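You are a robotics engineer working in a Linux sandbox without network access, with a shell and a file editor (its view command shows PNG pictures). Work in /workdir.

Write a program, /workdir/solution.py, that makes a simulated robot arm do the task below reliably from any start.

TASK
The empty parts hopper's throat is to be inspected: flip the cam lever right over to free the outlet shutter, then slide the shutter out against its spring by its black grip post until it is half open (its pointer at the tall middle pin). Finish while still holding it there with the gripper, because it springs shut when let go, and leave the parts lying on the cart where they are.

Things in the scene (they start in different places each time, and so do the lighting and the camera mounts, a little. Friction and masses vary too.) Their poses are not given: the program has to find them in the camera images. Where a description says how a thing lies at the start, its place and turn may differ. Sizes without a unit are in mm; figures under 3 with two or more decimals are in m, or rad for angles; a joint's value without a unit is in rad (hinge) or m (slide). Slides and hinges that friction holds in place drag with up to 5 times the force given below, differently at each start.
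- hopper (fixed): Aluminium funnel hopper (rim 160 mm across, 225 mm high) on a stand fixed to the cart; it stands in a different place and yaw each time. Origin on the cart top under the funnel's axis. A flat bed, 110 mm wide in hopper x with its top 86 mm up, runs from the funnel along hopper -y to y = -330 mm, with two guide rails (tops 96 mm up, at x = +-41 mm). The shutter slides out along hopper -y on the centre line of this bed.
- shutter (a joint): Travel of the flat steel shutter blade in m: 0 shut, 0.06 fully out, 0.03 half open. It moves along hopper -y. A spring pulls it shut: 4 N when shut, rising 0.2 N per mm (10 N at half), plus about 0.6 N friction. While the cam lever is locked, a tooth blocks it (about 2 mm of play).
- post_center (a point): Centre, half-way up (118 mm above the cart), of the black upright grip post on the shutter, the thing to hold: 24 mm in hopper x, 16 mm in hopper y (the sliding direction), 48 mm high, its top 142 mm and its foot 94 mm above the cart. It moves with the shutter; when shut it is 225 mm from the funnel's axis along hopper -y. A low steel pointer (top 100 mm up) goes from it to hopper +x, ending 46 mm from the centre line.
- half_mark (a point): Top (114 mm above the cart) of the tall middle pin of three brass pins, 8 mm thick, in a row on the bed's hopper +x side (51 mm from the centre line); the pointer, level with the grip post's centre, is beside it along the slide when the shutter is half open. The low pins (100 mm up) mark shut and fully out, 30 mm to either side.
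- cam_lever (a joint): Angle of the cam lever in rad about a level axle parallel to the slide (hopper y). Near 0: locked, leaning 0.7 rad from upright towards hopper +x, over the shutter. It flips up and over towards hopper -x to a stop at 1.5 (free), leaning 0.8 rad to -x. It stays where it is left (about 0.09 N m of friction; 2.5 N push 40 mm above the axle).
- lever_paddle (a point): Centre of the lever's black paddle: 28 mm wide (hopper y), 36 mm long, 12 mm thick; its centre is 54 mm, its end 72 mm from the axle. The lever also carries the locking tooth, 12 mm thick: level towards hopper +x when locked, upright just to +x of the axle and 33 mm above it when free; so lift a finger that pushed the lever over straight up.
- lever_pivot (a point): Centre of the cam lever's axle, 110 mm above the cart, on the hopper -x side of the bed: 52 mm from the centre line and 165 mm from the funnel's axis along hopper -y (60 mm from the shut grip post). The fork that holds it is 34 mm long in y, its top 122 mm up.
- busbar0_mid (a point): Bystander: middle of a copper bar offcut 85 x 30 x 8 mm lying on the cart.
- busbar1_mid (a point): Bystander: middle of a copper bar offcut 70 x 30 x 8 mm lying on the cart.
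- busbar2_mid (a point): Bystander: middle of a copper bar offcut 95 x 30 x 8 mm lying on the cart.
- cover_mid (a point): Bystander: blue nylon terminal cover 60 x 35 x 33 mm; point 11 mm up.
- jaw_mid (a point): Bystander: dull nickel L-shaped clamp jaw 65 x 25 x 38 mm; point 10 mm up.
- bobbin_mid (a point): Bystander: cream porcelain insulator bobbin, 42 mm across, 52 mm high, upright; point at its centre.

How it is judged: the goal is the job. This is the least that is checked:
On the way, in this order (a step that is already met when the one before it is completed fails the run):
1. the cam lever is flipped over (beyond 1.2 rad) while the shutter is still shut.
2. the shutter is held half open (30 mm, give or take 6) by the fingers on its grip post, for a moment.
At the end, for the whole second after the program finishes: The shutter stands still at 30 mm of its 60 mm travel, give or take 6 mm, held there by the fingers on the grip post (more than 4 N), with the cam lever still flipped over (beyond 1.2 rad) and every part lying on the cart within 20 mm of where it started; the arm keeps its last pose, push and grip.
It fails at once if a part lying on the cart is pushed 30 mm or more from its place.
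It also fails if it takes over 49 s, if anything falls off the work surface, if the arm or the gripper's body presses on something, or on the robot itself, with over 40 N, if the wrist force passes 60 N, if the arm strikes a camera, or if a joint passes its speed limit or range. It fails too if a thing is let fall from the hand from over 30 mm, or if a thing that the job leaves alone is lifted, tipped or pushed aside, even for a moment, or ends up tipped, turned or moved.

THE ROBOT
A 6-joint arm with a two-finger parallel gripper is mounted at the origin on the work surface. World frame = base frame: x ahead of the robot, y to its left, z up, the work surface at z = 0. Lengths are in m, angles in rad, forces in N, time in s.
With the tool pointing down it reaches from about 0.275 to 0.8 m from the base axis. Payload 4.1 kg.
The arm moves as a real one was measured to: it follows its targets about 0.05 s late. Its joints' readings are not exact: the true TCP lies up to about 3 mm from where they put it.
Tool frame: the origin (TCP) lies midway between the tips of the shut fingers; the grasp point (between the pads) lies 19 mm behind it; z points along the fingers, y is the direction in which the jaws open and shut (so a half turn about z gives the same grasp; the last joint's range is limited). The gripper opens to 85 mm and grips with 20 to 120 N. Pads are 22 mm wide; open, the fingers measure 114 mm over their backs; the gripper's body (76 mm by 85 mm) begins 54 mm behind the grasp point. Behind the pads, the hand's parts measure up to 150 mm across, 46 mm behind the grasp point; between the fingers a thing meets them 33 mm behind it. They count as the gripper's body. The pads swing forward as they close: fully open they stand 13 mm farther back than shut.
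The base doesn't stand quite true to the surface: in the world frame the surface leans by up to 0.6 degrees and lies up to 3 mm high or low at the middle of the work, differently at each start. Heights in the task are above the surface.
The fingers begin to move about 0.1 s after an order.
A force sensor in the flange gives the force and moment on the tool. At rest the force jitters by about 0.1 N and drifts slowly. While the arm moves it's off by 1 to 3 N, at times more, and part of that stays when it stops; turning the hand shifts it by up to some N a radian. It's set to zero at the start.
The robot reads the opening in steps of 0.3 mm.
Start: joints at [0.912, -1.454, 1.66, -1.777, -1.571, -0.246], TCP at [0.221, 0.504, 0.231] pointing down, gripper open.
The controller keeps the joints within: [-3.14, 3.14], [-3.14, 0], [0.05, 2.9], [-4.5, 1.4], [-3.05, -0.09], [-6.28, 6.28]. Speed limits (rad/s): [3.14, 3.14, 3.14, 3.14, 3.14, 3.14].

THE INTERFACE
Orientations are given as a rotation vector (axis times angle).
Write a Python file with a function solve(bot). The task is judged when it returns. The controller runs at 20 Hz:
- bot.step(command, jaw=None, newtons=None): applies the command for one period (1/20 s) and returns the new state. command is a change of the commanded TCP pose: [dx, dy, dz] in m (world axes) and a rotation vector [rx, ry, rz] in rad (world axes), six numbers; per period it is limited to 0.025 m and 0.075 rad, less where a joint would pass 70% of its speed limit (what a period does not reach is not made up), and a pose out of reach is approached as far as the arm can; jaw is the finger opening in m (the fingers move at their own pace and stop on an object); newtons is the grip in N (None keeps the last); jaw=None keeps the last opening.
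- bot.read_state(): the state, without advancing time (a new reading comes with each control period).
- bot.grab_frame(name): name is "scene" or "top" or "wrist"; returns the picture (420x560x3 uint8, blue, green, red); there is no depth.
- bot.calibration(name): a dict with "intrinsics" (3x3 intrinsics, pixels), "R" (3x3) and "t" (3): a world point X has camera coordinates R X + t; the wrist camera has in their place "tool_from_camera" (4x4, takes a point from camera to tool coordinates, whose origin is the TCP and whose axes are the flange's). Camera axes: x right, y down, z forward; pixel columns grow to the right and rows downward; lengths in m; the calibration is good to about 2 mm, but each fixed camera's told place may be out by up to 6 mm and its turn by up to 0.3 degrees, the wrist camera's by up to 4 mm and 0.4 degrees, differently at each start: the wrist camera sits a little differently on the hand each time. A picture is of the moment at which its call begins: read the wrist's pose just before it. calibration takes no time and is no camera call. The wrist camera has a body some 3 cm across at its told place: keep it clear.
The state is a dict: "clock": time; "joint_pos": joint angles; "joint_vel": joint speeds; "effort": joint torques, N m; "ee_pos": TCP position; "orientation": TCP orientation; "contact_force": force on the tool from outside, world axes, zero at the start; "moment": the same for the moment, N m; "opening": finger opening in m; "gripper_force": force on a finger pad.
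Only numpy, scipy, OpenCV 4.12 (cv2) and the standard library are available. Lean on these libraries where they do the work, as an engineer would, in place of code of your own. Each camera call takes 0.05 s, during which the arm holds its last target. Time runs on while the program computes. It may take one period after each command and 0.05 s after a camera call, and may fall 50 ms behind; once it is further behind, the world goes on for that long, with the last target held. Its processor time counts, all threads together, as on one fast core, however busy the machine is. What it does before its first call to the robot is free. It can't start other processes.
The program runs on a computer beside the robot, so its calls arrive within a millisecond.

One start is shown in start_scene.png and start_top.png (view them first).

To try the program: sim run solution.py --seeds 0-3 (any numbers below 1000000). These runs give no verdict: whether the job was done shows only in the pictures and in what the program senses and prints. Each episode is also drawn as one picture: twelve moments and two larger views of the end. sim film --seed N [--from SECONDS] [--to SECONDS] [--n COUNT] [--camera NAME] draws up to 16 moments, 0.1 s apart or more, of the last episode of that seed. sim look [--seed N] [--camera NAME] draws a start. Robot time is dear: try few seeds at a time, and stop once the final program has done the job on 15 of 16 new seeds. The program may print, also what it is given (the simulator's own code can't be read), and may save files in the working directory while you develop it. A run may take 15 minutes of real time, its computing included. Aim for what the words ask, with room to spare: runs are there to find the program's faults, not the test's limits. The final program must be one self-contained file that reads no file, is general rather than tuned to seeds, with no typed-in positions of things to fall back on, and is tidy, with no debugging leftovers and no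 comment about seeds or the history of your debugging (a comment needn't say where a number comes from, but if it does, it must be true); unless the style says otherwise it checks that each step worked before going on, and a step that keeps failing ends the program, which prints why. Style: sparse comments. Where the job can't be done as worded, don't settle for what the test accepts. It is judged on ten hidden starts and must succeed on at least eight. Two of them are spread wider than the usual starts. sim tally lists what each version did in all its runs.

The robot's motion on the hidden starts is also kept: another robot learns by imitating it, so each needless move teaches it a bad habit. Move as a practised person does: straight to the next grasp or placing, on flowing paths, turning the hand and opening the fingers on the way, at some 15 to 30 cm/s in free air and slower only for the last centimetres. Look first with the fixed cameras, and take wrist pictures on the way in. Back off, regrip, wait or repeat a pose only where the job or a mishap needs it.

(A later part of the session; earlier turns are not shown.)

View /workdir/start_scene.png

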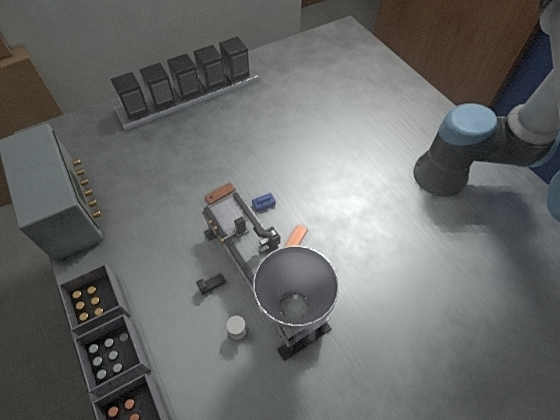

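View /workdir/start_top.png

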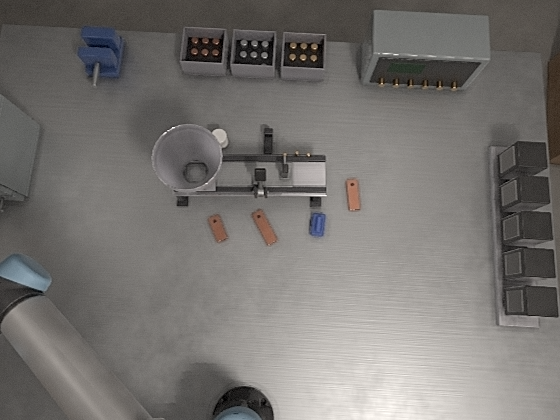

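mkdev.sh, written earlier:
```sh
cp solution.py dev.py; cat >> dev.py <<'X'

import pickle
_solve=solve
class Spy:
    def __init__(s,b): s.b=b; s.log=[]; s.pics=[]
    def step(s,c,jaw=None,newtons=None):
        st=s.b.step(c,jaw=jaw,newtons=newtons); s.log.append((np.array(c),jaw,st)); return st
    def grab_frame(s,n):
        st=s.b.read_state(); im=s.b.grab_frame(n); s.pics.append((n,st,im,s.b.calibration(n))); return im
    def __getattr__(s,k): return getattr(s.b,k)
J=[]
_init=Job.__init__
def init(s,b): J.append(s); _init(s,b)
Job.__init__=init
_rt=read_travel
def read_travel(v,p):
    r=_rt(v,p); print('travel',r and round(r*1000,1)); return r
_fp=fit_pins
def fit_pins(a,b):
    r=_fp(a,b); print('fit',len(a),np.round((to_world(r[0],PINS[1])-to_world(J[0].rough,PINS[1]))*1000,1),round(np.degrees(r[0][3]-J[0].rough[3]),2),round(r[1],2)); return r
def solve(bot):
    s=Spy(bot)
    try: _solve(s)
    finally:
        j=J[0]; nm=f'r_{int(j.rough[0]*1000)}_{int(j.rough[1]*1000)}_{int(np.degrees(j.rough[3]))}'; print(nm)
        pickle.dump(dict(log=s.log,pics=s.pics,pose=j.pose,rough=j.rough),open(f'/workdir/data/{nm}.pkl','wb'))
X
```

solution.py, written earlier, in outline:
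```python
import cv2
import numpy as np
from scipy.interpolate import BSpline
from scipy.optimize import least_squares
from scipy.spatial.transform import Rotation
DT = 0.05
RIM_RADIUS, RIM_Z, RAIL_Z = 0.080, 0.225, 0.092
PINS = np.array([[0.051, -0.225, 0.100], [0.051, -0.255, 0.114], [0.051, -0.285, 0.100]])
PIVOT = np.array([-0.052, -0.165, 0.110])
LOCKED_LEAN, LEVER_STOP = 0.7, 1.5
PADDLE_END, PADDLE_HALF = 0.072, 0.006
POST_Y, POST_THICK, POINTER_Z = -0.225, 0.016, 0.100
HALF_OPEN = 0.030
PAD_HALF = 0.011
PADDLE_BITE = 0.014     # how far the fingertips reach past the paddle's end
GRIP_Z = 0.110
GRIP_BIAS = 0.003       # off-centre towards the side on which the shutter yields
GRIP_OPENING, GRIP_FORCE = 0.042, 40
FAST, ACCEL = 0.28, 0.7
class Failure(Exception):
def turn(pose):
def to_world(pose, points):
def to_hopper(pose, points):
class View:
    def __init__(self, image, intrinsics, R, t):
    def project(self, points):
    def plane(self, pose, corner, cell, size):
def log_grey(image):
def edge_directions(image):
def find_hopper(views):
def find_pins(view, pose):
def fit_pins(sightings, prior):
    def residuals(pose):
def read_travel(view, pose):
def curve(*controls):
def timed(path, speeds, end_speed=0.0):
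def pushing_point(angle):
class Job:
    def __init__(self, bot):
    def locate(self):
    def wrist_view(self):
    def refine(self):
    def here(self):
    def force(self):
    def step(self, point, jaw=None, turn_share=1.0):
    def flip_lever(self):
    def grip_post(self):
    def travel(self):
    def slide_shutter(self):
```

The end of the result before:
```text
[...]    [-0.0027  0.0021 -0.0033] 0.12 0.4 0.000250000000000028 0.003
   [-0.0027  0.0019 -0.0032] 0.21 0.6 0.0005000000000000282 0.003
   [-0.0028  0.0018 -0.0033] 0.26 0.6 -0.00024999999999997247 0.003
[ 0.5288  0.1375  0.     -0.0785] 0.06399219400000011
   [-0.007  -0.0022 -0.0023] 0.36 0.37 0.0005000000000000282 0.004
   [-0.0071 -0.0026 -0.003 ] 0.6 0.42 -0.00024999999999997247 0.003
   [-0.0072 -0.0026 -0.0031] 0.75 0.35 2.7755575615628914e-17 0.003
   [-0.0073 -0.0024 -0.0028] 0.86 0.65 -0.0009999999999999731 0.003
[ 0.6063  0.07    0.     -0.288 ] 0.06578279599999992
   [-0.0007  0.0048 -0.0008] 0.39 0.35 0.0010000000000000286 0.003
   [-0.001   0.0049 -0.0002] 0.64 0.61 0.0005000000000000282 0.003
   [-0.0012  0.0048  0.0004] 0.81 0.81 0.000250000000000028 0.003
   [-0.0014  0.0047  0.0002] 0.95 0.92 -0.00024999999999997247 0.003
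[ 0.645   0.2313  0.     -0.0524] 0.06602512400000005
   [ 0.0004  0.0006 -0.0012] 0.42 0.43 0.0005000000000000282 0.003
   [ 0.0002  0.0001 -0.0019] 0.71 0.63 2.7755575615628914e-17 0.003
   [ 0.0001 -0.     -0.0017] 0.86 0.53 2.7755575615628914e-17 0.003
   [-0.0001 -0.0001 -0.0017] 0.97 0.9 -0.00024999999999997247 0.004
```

```bash
cd /workdir; sh mkdev.sh; sim run dev.py --seeds 0-1
cat > lg.py <<'E'
import pickle,sys,numpy as np
from solution import *
np.set_printoptions(precision=1,suppress=True,linewidth=200)
d=pickle.load(open(sys.argv[1],'rb')); p=d['pose']; prev=None
for c,jaw,s in d['log']:
    v=0 if prev is None else np.linalg.norm(s['ee_pos']-prev['ee_pos'])/(s['clock']-prev['clock']); prev=s
    print(f"{s['clock']:.2f}",to_hopper(p,s['ee_pos'])*1000,f"v{v*1000:.0f} c{np.linalg.norm(c[:3])*1000:.1f} r{np.linalg.norm(c[3:]):.3f}",turn(p).inv().apply(s['contact_force']),f"{s['opening']*1000:.1f} {s['gripper_force']:.1f}")
E
python3 lg.py $(ls data/r_* | head -1)
```

```text
seed 0: ran (8.85 s, 0.05 s of it while the program computed)
  peaks (forces smoothed over 0.04 s; joint_speed as a share of its limit): {'wrist_N': 17.88, 'joint_speed': 0.28}
  printed:
    fit 1 [-0.7  4.6 -0.7] 0.43 0.4
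    fit 2 [-1.   4.8  0.7] 0.69 0.78
    fit 1 [-1.8  4.3  1.1] 1.16 0.32
    travel 2.8
    fit 1 [-1.9  4.4  1.7] 1.16 0.34
    travel 29.5
    The shutter is held half open.
    r_606_70_-16
seed 1: ran (8.67 s, 0.07 s of it while the program computed)
  peaks (forces smoothed over 0.04 s; joint_speed as a share of its limit): {'wrist_N': 14.76, 'joint_speed': 0.27}
  printed:
    fit 1 [ 0.3  0.6 -1.1] 0.49 0.44
    fit 2 [ 0.2  0.1 -1.6] 0.78 0.53
    fit 1 [-0.5 -0.2 -1.6] 1.3 0.3
    travel 0.0
    fit 1 [-0.8 -0.3 -2. ] 1.14 0.3
    travel 29.0
    The shutter is held half open.
    r_645_231_-3
seed 0 drawn, picture: /workdir/pics/film_14_0.png
seed 1 drawn, picture: /workdir/pics/film_14_1.png
2 run
0.20 [-483.3  307.8  230.7] v0 c3.9 r0.002 [-2.2  1.3 -0.8] 85.3 0.0
0.25 [-481.   305.6  231.3] v65 c3.9 r0.005 [-0.2  0.5 -0.4] 85.3 0.0
0.30 [-478.2  303.1  232.1] v78 c3.9 r0.008 [-0.9 -0.   0.4] 79.9 0.0
0.35 [-475.4  300.5  233. ] v79 c3.9 r0.011 [-0.6  1.9  0.8] 73.2 0.0
0.40 [-472.   297.3  233.9] v93 c7.2 r0.014 [-1.8  0.8  0.4] 66.4 0.0
0.45 [-466.9  292.5  235.3] v143 c9.3 r0.017 [-0.3  1.2  0.6] 59.0 0.0
0.50 [-460.1  286.1  237.2] v191 c11.6 r0.020 [-0.6  0.9  0.2] 51.6 0.0
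0.55 [-451.8  278.3  239.4] v232 c12.8 r0.022 [-0.5  1.3 -2.1] 44.0 0.0
0.60 [-442.5  269.7  242. ] v259 c13.8 r0.024 [-1.  -0.1 -0.1] 36.3 0.0
0.65 [-432.6  260.5  244.6] v276 c14.1 r0.027 [-0.5  2.   0.1] 28.3 0.0
0.70 [-422.5  251.   247.2] v282 c14.1 r0.029 [-0.5 -0.3 -0. ] 20.1 0.0
0.75 [-412.3  241.5  249.8] v282 c14.1 r0.031 [-0.8 -1.6  1.2] 12.4 0.0
0.80 [-402.2  232.1  252.2] v282 c14.1 r0.033 [ 0.3  0.4 -1. ] 4.7 0.0
0.85 [-392.1  222.6  254.6] v282 c14.1 r0.034 [ 2.5 -1.3  0.2] 0.3 0.0
0.90 [-381.9  213.1  257. ] v281 c14.1 r0.036 [ 1.2 -1.  -0.5] 0.0 0.0
0.95 [-371.8  203.6  259.3] v282 c14.1 r0.037 [ 1.6 -1.5 -1.2] 0.0 0.0
1.00 [-361.7  194.1  261.5] v281 c14.1 r0.038 [ 2.5  0.4 -1.3] 0.0 0.0
1.05 [-351.5  184.6  263.6] v281 c14.1 r0.039 [2.6 0.2 0.2] 0.0 0.0
1.10 [-341.3  175.1  265.6] v281 c14.1 r0.040 [ 3.1 -0.1 -0.6] 0.0 0.0
1.15 [-331.1  165.6  267.7] v282 c14.1 r0.041 [ 4.1  0.1 -0.2] 0.0 0.0
1.20 [-321.   156.1  269.5] v281 c14.1 r0.042 [ 4.6  1.5 -0.9] 0.0 0.0
1.25 [-310.8  146.5  271.4] v281 c14.1 r0.043 [ 3.3 -0.6  0. ] 0.0 0.0
1.30 [-300.6  137.   273.1] v281 c14.1 r0.043 [ 2.4 -1.4 -0.5] 0.0 0.0
1.35 [-290.4  127.5  274.8] v281 c14.1 r0.043 [ 3.3  0.2 -2.4] 0.0 0.0
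1.40 [-280.2  117.9  276.3] v281 c14.1 r0.043 [ 4.1  1.2 -0.9] 0.0 0.0
1.45 [-270.   108.4  277.8] v281 c14.1 r0.043 [ 5.2 -2.9 -0.3] 0.0 0.0
1.50 [-259.8   98.8  279.2] v281 c14.1 r0.043 [ 5.2  0.3 -0.2] 0.0 0.0
1.55 [-249.6   89.2  280.5] v281 c14.1 r0.043 [ 5.  -0.5  0.3] 0.0 0.0
1.60 [-239.3   79.6  281.8] v281 c14.1 r0.043 [ 5.4 -0.2  0.2] 0.0 0.0
1.65 [-229.1   70.1  282.9] v281 c14.1 r0.042 [ 6.  -0.6  1.3] 0.0 0.0
1.70 [-218.8   60.5  283.8] v281 c14.1 r0.041 [ 6.2 -2.2 -0.4] 0.0 0.0
1.75 [-208.6   50.9  284.8] v281 c14.1 r0.040 [ 5.9 -1.3 -0.8] 0.0 0.0
1.80 [-198.3   41.3  285.6] v281 c14.1 r0.039 [ 5.4 -2.4 -0.6] 0.0 0.0
1.85 [-188.1   31.7  286.3] v281 c14.1 r0.038 [ 8.  -2.9 -0.8] 0.0 0.0
1.90 [-177.8   22.1  286.9] v281 c14.1 r0.037 [ 7.8 -3.5 -0. ] 0.0 0.0
1.95 [-167.5   12.5  287.3] v282 c14.1 r0.036 [ 9.1 -2.8 -0.9] 0.0 0.0
2.00 [-157.3    2.8  287.7] v281 c14.1 r0.034 [ 7.3 -4.   0.3] 0.0 0.0
2.05 [-147.    -6.8  287.9] v281 c14.1 r0.033 [ 9.2 -3.3  0.2] 0.0 0.0
2.10 [-136.7  -16.4  288.1] v281 c14.1 r0.031 [ 7.  -4.3  1.2] 0.0 0.0
2.15 [-126.5  -26.   288.1] v281 c14.1 r0.029 [ 6.2 -3.6 -0.8] 0.0 0.0
2.20 [-116.2  -35.6  288. ] v281 c14.1 r0.027 [ 5.8 -5.6  0.1] 0.0 0.0
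2.25 [-105.9  -45.2  287.9] v281 c14.1 r0.024 [ 8.2 -4.8  1.2] 0.0 0.0
2.30 [-95.7 -54.8 287.7] v281 c14.1 r0.022 [ 7.2 -3.5  1. ] 0.0 0.0
2.35 [-85.4 -64.4 287.4] v281 c14.1 r0.020 [ 8.  -5.2 -0.7] 0.0 0.0
2.40 [-75.1 -74.1 287.1] v281 c14.1 r0.017 [ 7.9 -5.4 -1.2] 0.0 0.0
2.45 [-64.9 -83.7 286.7] v281 c14.1 r0.014 [ 7.2 -4.3 -0.6] 0.0 0.0
2.50 [-54.6 -93.3 286.2] v281 c14.1 r0.011 [ 7.2 -5.9 -0.5] 0.0 0.0
2.55 [ -44.3 -102.9  285.5] v281 c14.1 r0.008 [ 7.8 -5.8 -0.1] 0.0 0.0
2.60 [ -34.1 -112.5  284.5] v282 c14.1 r0.005 [ 7.7 -7.1 -0.2] 0.0 0.0
2.65 [ -22.7 -123.   283. ] v311 c21.1 r0.002 [ 6.5 -3.7  1.1] 0.0 0.0
2.75 [  -6.4 -138.4  278.4] v230 c18.6 r0.002 [ 4.  -0.6  1.1] 0.0 0.0
2.80 [   3.3 -146.9  273.9] v271 c10.4 r0.002 [11.1 -7.3 -1.1] 0.0 0.0
2.85 [  10.2 -153.3  267.3] v231 c10.1 r0.001 [ 9.6 -7.8  1.3] 0.0 0.0
2.90 [  15.3 -157.8  259.3] v209 c11.3 r0.001 [ 9.5 -7.   1.7] 0.0 0.0
2.95 [  19.2 -161.2  249.3] v227 c13.1 r0.001 [ 9.1 -6.   2.2] 0.0 0.0
3.00 [  21.9 -163.6  236.8] v260 c14.1 r0.000 [ 8.5 -9.   1.6] 0.0 0.0
3.05 [  23.6 -164.9  221.9] v300 c19.4 r0.000 [ 8.9 -7.9  4.1] 0.0 0.0
3.15 [  23.6 -165.4  200.2] v217 c15.6 r0.002 [ 8.7 -5.6  4.7] 0.0 0.0
3.20 [  23.8 -165.3  189.5] v215 c8.3 r0.001 [ 7.7 -6.9 -1.8] 0.0 0.0
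3.25 [  23.2 -165.2  179.9] v191 c7.1 r0.001 [ 8.3 -6.2 -0.6] 0.0 0.0
3.30 [  22.9 -165.1  172.9] v141 c6.1 r0.001 [ 8.3 -6.3 -1. ] 0.0 0.0
3.35 [  22.5 -165.1  166.9] v120 c5.3 r0.000 [ 8.1 -7.2  0. ] 0.0 0.0
3.40 [  22.  -165.1  161.8] v103 c4.6 r0.000 [ 7.6 -6.5  0.2] 0.0 0.0
3.45 [  21.2 -165.1  157.2] v92 c4.5 r0.000 [ 7.9 -5.9  0.9] 0.0 0.0
3.50 [  19.9 -165.1  153. ] v88 c4.5 r0.000 [ 8.9 -5.1 -0.7] 0.0 0.0
3.55 [  17.7 -165.   149.3] v88 c4.2 r0.000 [ 9.2 -6.5 -1.4] 0.0 0.0
3.60 [  14.3 -165.   146.9] v82 c3.8 r0.000 [ 7.8 -6.1 -2.4] 0.0 0.0
3.65 [  10.9 -165.   146.7] v69 c2.7 r0.000 [ 7.2 -5.8 -1.5] 0.0 0.0
3.70 [   8.3 -165.   148.3] v61 c4.0 r0.000 [10.4 -6.1 -1.1] 0.0 0.9
3.75 [   5.4 -165.   151. ] v79 c4.5 r0.000 [ 9.6 -5.7 -2.3] 0.0 0.6
3.80 [   2.  -165.   153.9] v89 c4.5 r0.000 [10.  -6.2 -0.9] 0.0 0.6
3.85 [  -1.7 -165.   156.5] v91 c4.5 r0.000 [10. -6. -1.] 0.0 0.6
3.90 [  -5.6 -165.   158.9] v91 c4.5 r0.000 [ 9.9 -6.4 -2.4] 0.0 0.6
3.95 [  -9.6 -165.   161. ] v91 c4.5 r0.000 [ 9.4 -5.5 -1.8] 0.0 0.6
4.00 [ -13.7 -165.   162.9] v91 c4.5 r0.000 [ 8.3 -5.3 -1.6] 0.0 0.6
4.05 [ -17.9 -165.   164.4] v90 c4.5 r0.000 [ 9.7 -5.8 -1.4] 0.0 0.6
4.10 [ -22.3 -165.   165.7] v90 c4.5 r0.000 [10.  -6.4 -1.4] 0.0 0.6
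4.15 [ -26.7 -165.   166.8] v90 c4.5 r0.000 [ 9.7 -6.  -1.6] 0.0 0.6
4.20 [ -31.1 -165.   167.6] v90 c4.5 r0.000 [10.4 -6.2 -0.6] 0.0 0.7
4.25 [ -35.6 -165.   168. ] v90 c4.5 r0.000 [10.6 -6.3 -1. ] 0.0 0.8
4.30 [ -40.1 -165.   168.3] v90 c4.5 r0.000 [10.6 -5.9 -1.3] 0.0 0.8
4.35 [ -44.6 -165.   168.2] v90 c4.5 r0.000 [10.5 -6.6 -2.1] 0.0 0.8
4.40 [ -49.1 -165.   167.7] v90 c4.5 r0.000 [ 9.2 -5.6 -1. ] 0.0 0.8
4.45 [ -53.5 -165.   166.9] v90 c4.5 r0.000 [10.6 -5.1 -1.6] 0.0 0.8
4.50 [ -57.8 -165.   165.8] v90 c4.5 r0.000 [10.5 -5.7 -1.1] 0.0 0.7
4.55 [ -62.1 -165.   164.3] v90 c4.5 r0.000 [10.7 -4.4 -1.2] 0.0 0.7
4.60 [ -66.1 -165.   162.6] v87 c3.9 r0.000 [10.3 -5.  -0.5] 0.0 0.7
4.65 [ -69.4 -165.   161. ] v73 c2.2 r0.000 [ 9.9 -5.6 -1.1] 0.0 0.7
4.70 [ -71.3 -165.   159.9] v44 c1.2 r0.000 [ 9.4 -6.  -0.2] 0.0 0.6
4.75 [ -72.4 -165.   159.2] v25 c1.2 r0.000 [10.  -6.3  0.2] 0.0 0.6
4.80 [ -73.3 -165.   158.6] v22 c1.2 r0.000 [ 9.9 -5.5 -0.7] 0.0 0.6
4.85 [ -74.2 -165.   157.9] v23 c1.2 r0.000 [10.4 -6.  -0.5] 0.0 0.6
4.90 [ -75.2 -165.   157.3] v23 c1.2 r0.000 [10.2 -5.4 -0.2] 0.0 0.6
4.95 [ -76.1 -165.   156.5] v23 c1.2 r0.000 [10.1 -5.  -0.3] 0.0 0.6
5.00 [ -77.  -165.   155.8] v23 c1.2 r0.000 [10.  -5.6  0. ] 0.0 0.6
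5.05 [ -77.9 -165.   155.1] v23 c1.2 r0.000 [ 9.9 -5.7  0.3] 0.0 1.1
5.10 [ -78.3 -165.   154.7] v11 c1.2 r0.000 [15.3 -5.1  7. ] 0.0 5.2
5.15 [ -78.6 -165.   154.5] v7 c1.2 r0.000 [18.8 -5.  11.1] -0.0 8.0
5.20 [ -78.8 -165.   154.6] v4 c0.9 r0.000 [24.  -4.9  8. ] -0.0 8.6
5.25 [ -79.  -165.   155.4] v16 c2.7 r0.000 [23.6 -6.6 -0.7] -0.0 5.1
5.30 [ -79.9 -165.1  157.4] v46 c4.5 r0.000 [ 8.6 -5.8 -1.9] 0.0 0.0
5.35 [ -80.5 -165.1  161.5] v81 c6.2 r0.000 [ 7.9 -5.4 -0.3] 5.9 0.0
5.40 [ -79.8 -165.7  167.5] v123 c7.3 r0.000 [ 6.4 -4.9 -2.3] 13.3 0.0
5.45 [ -77.5 -167.3  174.2] v144 c7.0 r0.000 [ 6.7 -5.2  0.9] 20.7 0.0
5.50 [ -73.5 -170.4  179.6] v148 c8.6 r0.000 [ 6.1 -6.   0.3] 28.3 0.0
5.55 [ -67.4 -175.   183.8] v175 c10.4 r0.000 [ 6.8 -4.3  2.4] 35.7 0.0
5.60 [ -59.5 -181.2  186.9] v210 c12.2 r0.000 [ 6.7 -4.9  1.1] 41.6 0.0
5.65 [ -49.9 -188.7  188.9] v246 c13.8 r0.000 [ 6.3 -5.4  1.5] 41.9 0.0
5.70 [ -39.3 -197.   189.7] v271 c13.4 r0.000 [ 8.2 -6.1  1.5] 41.9 0.0
5.75 [ -28.9 -205.2  189.1] v265 c11.7 r0.000 [ 9.2 -7.1  1.3] 41.9 0.0
5.80 [ -20.  -212.3  187. ] v232 c9.9 r0.000 [ 9.4 -6.5  1. ] 41.9 0.0
5.85 [ -12.9 -217.9  183.3] v195 c8.3 r0.000 [ 9.3 -6.9  0.3] 41.9 0.0
5.90 [  -7.7 -222.   178.2] v168 c8.3 r0.000 [ 9.  -8.2  2.1] 41.9 0.0
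5.95 [  -4.  -224.8  171. ] v170 c9.9 r0.000 [10.1 -5.8  2.2] 41.9 0.0
6.00 [  -1.7 -226.7  161.6] v197 c11.3 r0.000 [ 9.9 -4.9  2.1] 41.9 0.0
6.05 [  -0.6 -227.6  150.8] v218 c10.0 r0.000 [ 8.4 -6.1  0. ] 41.9 0.0
6.10 [  -0.3 -227.9  140.7] v201 c8.3 r0.000 [ 8.3 -4.9  0. ] 41.9 0.0
6.15 [  -0.3 -228.   132.5] v166 c6.5 r0.000 [ 7.7 -5.6 -0.2] 41.9 0.0
6.20 [  -0.2 -228.   126. ] v129 c5.1 r0.000 [ 8.1 -6.  -0.2] 41.9 0.0
6.25 [  -0.2 -228.   121. ] v100 c4.1 r0.000 [ 7.3 -6.2 -0.2] 41.9 0.0
6.30 [  -0.1 -228.   116.9] v82 c3.9 r0.000 [ 7.3 -6.8  0.1] 41.9 0.0
6.35 [  -0.1 -228.   113.5] v69 c2.3 r0.000 [ 7.9 -6.   0.1] 41.9 0.0
6.40 [  -0.1 -228.   111.2] v46 c1.3 r0.000 [ 7.9 -6.2 -0.8] 41.9 0.0
6.45 [  -0.2 -228.   109.9] v24 c0.0 r0.000 [ 7.8 -5.7 -0.6] 41.9 0.0
6.50 [  -0.1 -228.   109.8] v3 c0.0 r0.000 [ 7.9 -5.6  0.1] 41.9 0.0
6.55 [  -0.  -228.   109.9] v3 c0.0 r0.000 [ 7.9 -6.1  0.1] 36.0 0.0
6.60 [  -0. -228.  110.] v2 c0.0 r0.000 [ 8.  -6.   0.2] 28.6 0.0
6.65 [   0.  -227.9  110. ] v2 c0.0 r0.000 [ 7.9 -1.   2.2] 21.2 1.8
6.70 [   0.1 -227.6  110.2] v7 c0.0 r0.000 [ 5.3 -0.9  6.6] 15.3 44.6
6.80 [   0.  -227.7  110.2] v1 c0.8 r0.000 [6.2 0.3 4.3] 15.3 44.4
6.85 [   0.  -228.6  110.2] v19 c2.5 r0.000 [7.3 0.9 4.2] 15.3 44.3
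6.90 [   0.  -230.9  110.2] v45 c2.9 r0.000 [6.  0.4 5.5] 15.3 44.3
6.95 [   0.  -233.7  110.2] v57 c2.9 r0.000 [6.  0.9 4.5] 15.3 44.4
7.00 [   0.  -236.7  110.2] v59 c2.9 r0.000 [6.1 2.  3.8] 15.3 44.4
7.05 [   0.  -239.6  110.1] v58 c2.9 r0.000 [6.5 1.7 4.4] 15.3 44.4
7.10 [   0.  -242.5  110.1] v58 c2.9 r0.000 [6.2 3.5 4.3] 15.3 44.4
7.15 [   0.  -245.4  110.1] v58 c2.9 r0.000 [6.4 3.8 4.5] 15.3 44.4
7.20 [  -0.  -248.3  110.1] v58 c2.9 r0.000 [6.  4.4 3.5] 15.3 44.3
7.25 [  -0.  -251.1  110.1] v56 c2.5 r0.000 [6.  4.3 2.6] 15.3 44.4
7.30 [  -0.  -253.2  110.1] v43 c0.8 r0.000 [6.2 3.7 3.5] 15.3 44.4
7.35 [  -0.  -254.1  110.1] v18 c0.0 r0.000 [6.4 4.5 4.2] 15.3 44.4
7.40 [  -0.  -254.2  110.1] v2 c0.0 r0.000 [6.2 4.2 3.8] 15.3 44.4
7.45 [  -0.  -254.2  110.1] v0 c0.0 r0.000 [6.5 3.7 3.7] 15.3 44.3
7.50 [  -0.  -254.2  110.1] v0 c0.0 r0.000 [6.4 3.2 3.5] 15.3 44.2
```

View /workdir/pics/film_14_0.png

```bash
cd /workdir; sim film --seed 0 --from 3.4 --to 7.6 --n 16 --camera wrist; python3 lg.py data/r_645_231_-3.pkl | tail -85 | head -70
```

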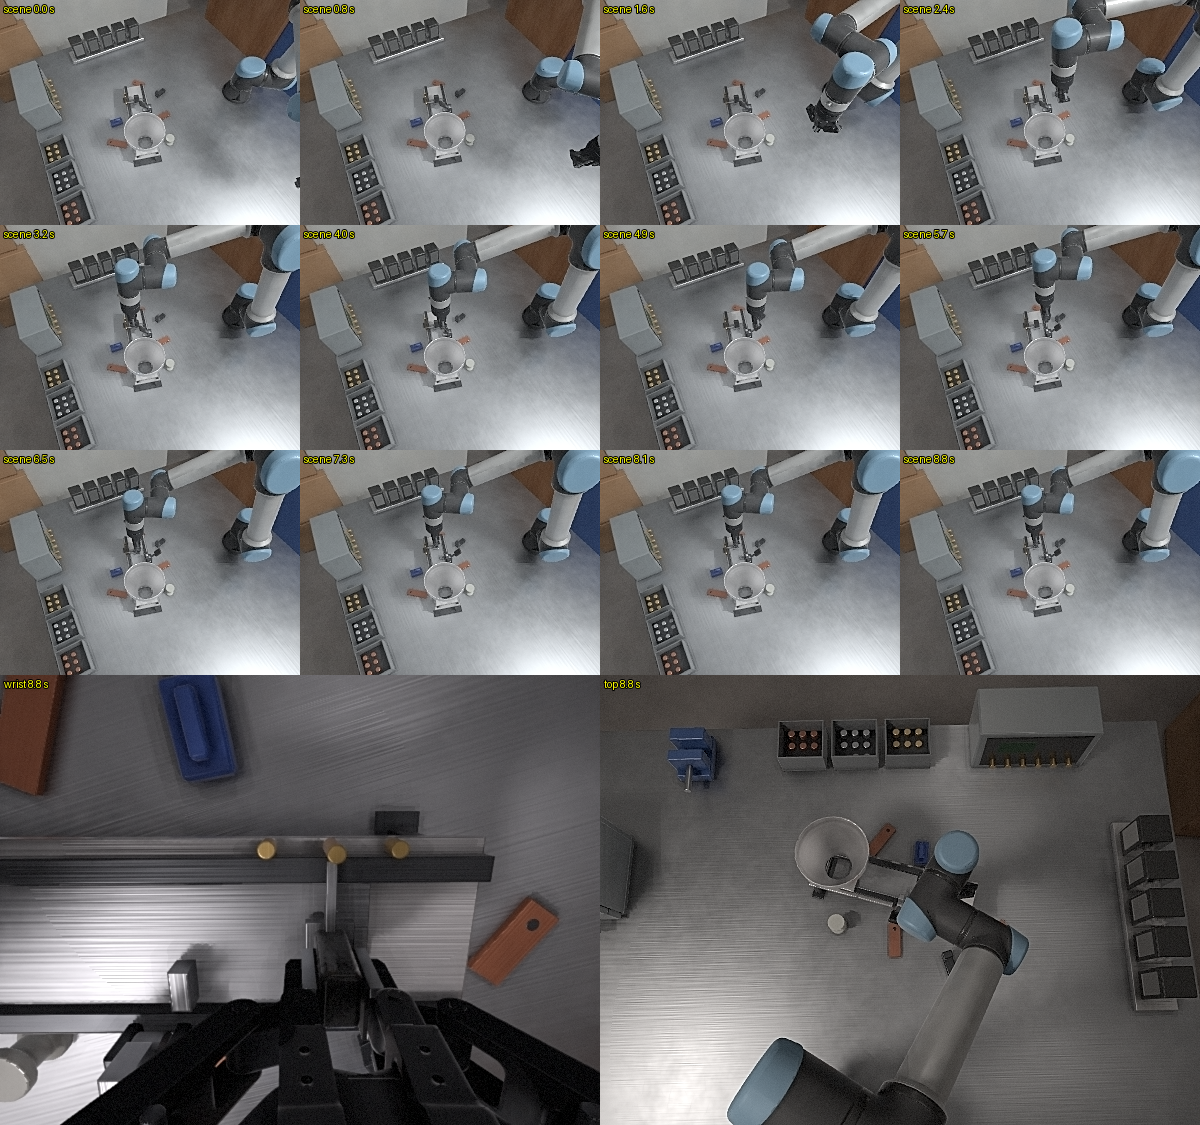

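```text
picture: /workdir/pics/part_0_0.png
3.07 [  22.7 -164.8  172.7] v146 c6.2 r0.001 [-6.6 -0.5 -0.6] 0.0 0.0
3.12 [  22.4 -164.9  166.6] v121 c5.3 r0.000 [-4.6 -0.6 -0. ] 0.0 0.0
3.17 [  21.9 -164.9  161.5] v103 c4.6 r0.000 [-5.9 -0.4  0. ] 0.0 0.0
3.22 [  21.1 -164.9  157. ] v92 c4.5 r0.000 [-4.8  0.1 -0.4] 0.0 0.0
3.27 [  19.8 -165.   152.7] v89 c4.5 r0.000 [-5.3 -0.1 -0.5] 0.0 0.0
3.32 [  17.4 -165.   149. ] v88 c4.1 r0.000 [-5.5 -0.1 -1. ] 0.0 0.0
3.37 [  14.  -165.   146.8] v81 c3.7 r0.000 [-6.1 -0.2 -1.4] 0.0 0.0
3.42 [  10.7 -165.   146.8] v67 c2.7 r0.000 [-1.4  0.4  0.6] 0.0 2.1
3.47 [   8.5 -165.   148.8] v60 c4.1 r0.000 [-1.   0.1  1.2] -0.0 1.9
3.52 [   5.4 -165.   151.5] v81 c4.5 r0.000 [-4.   0.2  0. ] 0.0 1.3
3.57 [   1.9 -165.   154.2] v90 c4.5 r0.000 [-4.4 -0.2 -2. ] 0.0 0.9
3.62 [  -1.9 -165.   156.8] v91 c4.5 r0.000 [-3.5 -0.2 -2.5] 0.0 0.7
3.67 [  -5.8 -165.   159. ] v91 c4.5 r0.000 [-4.7  0.4 -2.1] 0.0 0.7
3.72 [  -9.8 -165.   161.1] v90 c4.5 r0.000 [-4.  -0.  -1.5] 0.0 0.7
3.77 [ -13.9 -165.   162.9] v90 c4.5 r0.000 [-4.   0.8 -2.2] 0.0 0.7
3.82 [ -18.1 -165.   164.5] v90 c4.5 r0.000 [-3.   0.1 -2. ] 0.0 0.7
3.87 [ -22.5 -165.   165.8] v90 c4.5 r0.000 [-4.4  0.1 -2.3] 0.0 0.7
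3.92 [ -26.8 -165.   166.8] v90 c4.5 r0.000 [-4.9  0.5 -2.5] 0.0 0.8
3.97 [ -31.3 -165.   167.5] v90 c4.5 r0.000 [-4.2  0.2 -3.3] 0.0 0.8
4.02 [ -35.7 -165.   168. ] v90 c4.5 r0.000 [-3.9  0.3 -2.5] 0.0 1.0
4.07 [ -40.2 -165.   168.2] v90 c4.5 r0.000 [-2.9  1.1 -1.5] 0.0 0.9
4.12 [ -44.7 -165.   168.1] v89 c4.5 r0.000 [-2.7 -0.4 -0.7] 0.0 0.9
4.17 [ -49.1 -165.   167.7] v90 c4.5 r0.000 [-3.6  0.1 -1.3] 0.0 0.9
4.22 [ -53.6 -165.   166.9] v90 c4.5 r0.000 [-3.2 -0.7 -1.1] 0.0 0.9
4.27 [ -57.9 -165.   165.8] v89 c4.5 r0.000 [-2.5 -0.2 -0.6] 0.0 0.9
4.32 [ -62.1 -165.   164.3] v90 c4.5 r0.000 [-2.4 -0.3 -0.8] 0.0 0.9
4.37 [ -66.1 -165.   162.6] v87 c3.8 r0.000 [-2.8 -0.5  0.9] 0.0 0.9
4.42 [ -69.3 -165.   161. ] v72 c2.1 r0.000 [-3.5 -0.7 -0.3] 0.0 0.8
4.47 [ -71.3 -165.   159.9] v44 c1.2 r0.000 [-3.7 -0.1 -0.7] 0.0 0.8
4.52 [ -72.3 -165.   159.2] v25 c1.2 r0.000 [-2.8  0.  -0.1] 0.0 0.8
4.57 [ -73.2 -165.   158.6] v22 c1.2 r0.000 [-2.9  0.3 -0.1] 0.0 0.8
4.62 [ -74.2 -165.   158. ] v23 c1.2 r0.000 [-3.4 -0.   0.4] 0.0 0.8
4.67 [ -75.1 -165.   157.3] v23 c1.2 r0.000 [-3.4 -0.2  0. ] 0.0 0.8
4.72 [ -76.1 -165.   156.6] v23 c1.2 r0.000 [-3.4  0.2  0.2] 0.0 0.8
4.77 [ -77.  -165.   155.9] v23 c1.2 r0.000 [-3.4  0.6  0.5] 0.0 0.8
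4.82 [ -77.9 -165.   155.1] v23 c1.2 r0.000 [-3.3  0.6  0.3] 0.0 0.8
4.87 [ -78.6 -165.   154.5] v20 c1.2 r0.000 [0.6 0.2 5.5] -0.0 4.0
4.92 [ -78.9 -165.   154.3] v7 c1.2 r0.000 [4.  0.6 8.4] -0.0 6.3
4.97 [ -79.1 -165.   154.4] v4 c0.9 r0.000 [8.7 0.2 5.2] -0.0 7.0
5.02 [ -79.3 -165.   155.1] v16 c2.7 r0.000 [ 6.1 -0.1 -0.1] -0.0 3.9
5.07 [ -80.2 -165.1  157.2] v46 c4.5 r0.000 [-6.5 -0.7 -1.3] 0.0 0.0
5.12 [ -80.6 -165.2  161.4] v83 c6.2 r0.000 [-5.8 -0.2 -1. ] 5.9 0.0
5.17 [ -79.8 -165.7  167.5] v124 c7.3 r0.000 [-6.6 -0.1 -0.3] 13.3 0.0
5.22 [ -77.6 -167.3  174.1] v144 c7.0 r0.000 [-6.5  1.3  0.3] 20.7 0.0
5.27 [ -73.5 -170.3  179.6] v149 c8.6 r0.000 [-6.4  1.  -0.6] 28.3 0.0
5.32 [ -67.5 -175.   183.9] v175 c10.4 r0.000 [-7.6  0.3  1.4] 35.7 0.0
5.37 [ -59.5 -181.2  186.9] v210 c12.2 r0.000 [-7.   0.1  0.4] 41.6 0.0
5.42 [ -50.  -188.6  188.9] v246 c13.8 r0.000 [-6.4 -0.1 -1.2] 41.9 0.0
5.47 [ -39.3 -197.   189.8] v271 c13.4 r0.000 [-6.2 -0.2  0.7] 41.9 0.0
5.52 [ -28.9 -205.2  189.1] v265 c11.7 r0.000 [-5.3 -0.5  2.2] 41.9 0.0
5.57 [ -20.  -212.3  187. ] v233 c9.9 r0.000 [-2.4  0.1  1.9] 41.9 0.0
5.62 [ -12.9 -218.   183.4] v196 c8.3 r0.000 [-5.4 -0.1  0.7] 41.9 0.0
5.67 [  -7.7 -222.1  178.2] v168 c8.3 r0.000 [-4.8 -1.6  0.8] 41.9 0.0
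5.72 [  -4.  -224.9  171. ] v170 c9.9 r0.000 [-6.2 -0.6  0. ] 41.9 0.0
5.77 [  -1.7 -226.7  161.7] v197 c11.3 r0.000 [-5.5 -0.   0.8] 41.9 0.0
5.82 [  -0.6 -227.6  150.8] v219 c10.0 r0.000 [-6.2 -0.3 -1.3] 41.9 0.0
5.87 [  -0.3 -227.9  140.7] v202 c8.3 r0.000 [-5.1 -0.2 -0.8] 41.9 0.0
5.92 [  -0.3 -228.   132.4] v166 c6.5 r0.000 [-6.7  0.2 -1.5] 41.9 0.0
5.97 [  -0.2 -228.   126. ] v129 c5.1 r0.000 [-7.2 -0.5 -1. ] 41.9 0.0
6.02 [  -0.2 -228.   121. ] v99 c4.1 r0.000 [-5.6  0.6 -0.7] 41.9 0.0
6.07 [  -0.1 -228.   116.9] v83 c3.9 r0.000 [-5.1 -0.8  0.9] 41.9 0.0
6.12 [  -0.1 -228.   113.4] v70 c2.3 r0.000 [-5.8  0.2 -0.6] 41.9 0.0
6.17 [  -0.1 -228.   111.1] v46 c1.3 r0.000 [-5.8 -0.8 -0.3] 41.9 0.0
6.22 [  -0.2 -228.   109.9] v24 c0.0 r0.000 [-6.1  0.1 -0.1] 41.9 0.0
6.27 [  -0.1 -228.   109.7] v3 c0.0 r0.000 [-6.3 -0.   0.2] 41.9 0.0
6.32 [  -0.  -228.   109.9] v3 c0.0 r0.000 [-6.3 -0.2 -0.3] 36.0 0.0
6.37 [  -0.  -228.   109.9] v1 c0.0 r0.000 [-6.3 -0.4 -0.2] 28.6 0.0
6.42 [  -0. -228.  110.] v1 c0.0 r0.000 [-6.1 -0.2  0.1] 21.2 0.0
6.47 [   0.  -227.9  110. ] v2 c0.0 r0.000 [-7.2  4.5  2.6] 15.3 44.4
6.57 [   0.  -227.9  110.1] v1 c0.8 r0.000 [-5.9  4.9  0.8] 15.3 44.2
```

View /workdir/pics/part_0_0.png

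```bash
cd /workdir; cat > clr.py <<'E'
from solution import *
# hand as discs (height above tip, radius) against the funnel taken as a cylinder
for yaw in (-.8,-.4,0,.4,.8):
  out=[]
  for hx,hy in ((.4,.1),(.4,.3),(.55,.15),(.7,.0),(.7,.3)):
    p=np.array([hx,hy,0,yaw]); start=to_hopper(p,np.array([.221,.504,.231])); touch=pushing_point(0)
    beside = touch + [0.013, 0, 0]; over = np.r_[beside[:2], RIM_Z + 0.055]
    r = curve(start, np.r_[0.6 * start[:2] + 0.4 * over[:2], over[2] + 0.01], np.r_[0.15 * start[:2] + 0.85 * over[:2], over[2] + 0.01], over, beside + [0, 0, 0.04], beside - [0, 0, 0.004], touch)
    r=r[r[:,2]>0.19]
    m=min(np.hypot(np.maximum(np.hypot(r[:,0],r[:,1])-.08-R,0),np.maximum(r[:,2]+h-.225,0)).min() for h,R in ((0,.015),(.03,.03),(.05,.064)))
    out.append(round(m*1000))
  print(yaw,out)
E
python3 clr.py
```

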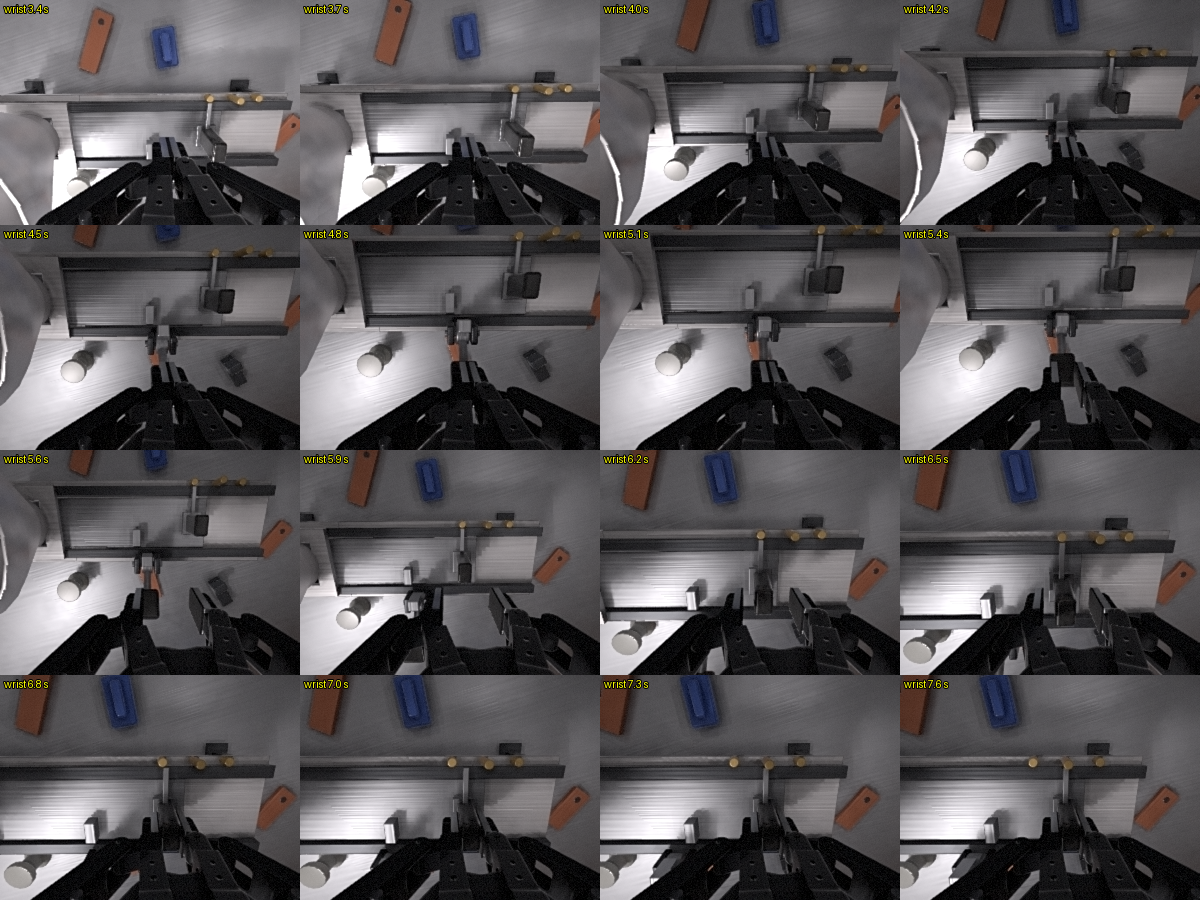

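```text
-0.8 [27, 27, 27, 27, 27]
-0.4 [27, 27, 27, 27, 27]
0 [27, 27, 27, 27, 27]
0.4 [27, 27, 27, 27, 27]
0.8 [27, 27, 27, 27, 27]
```

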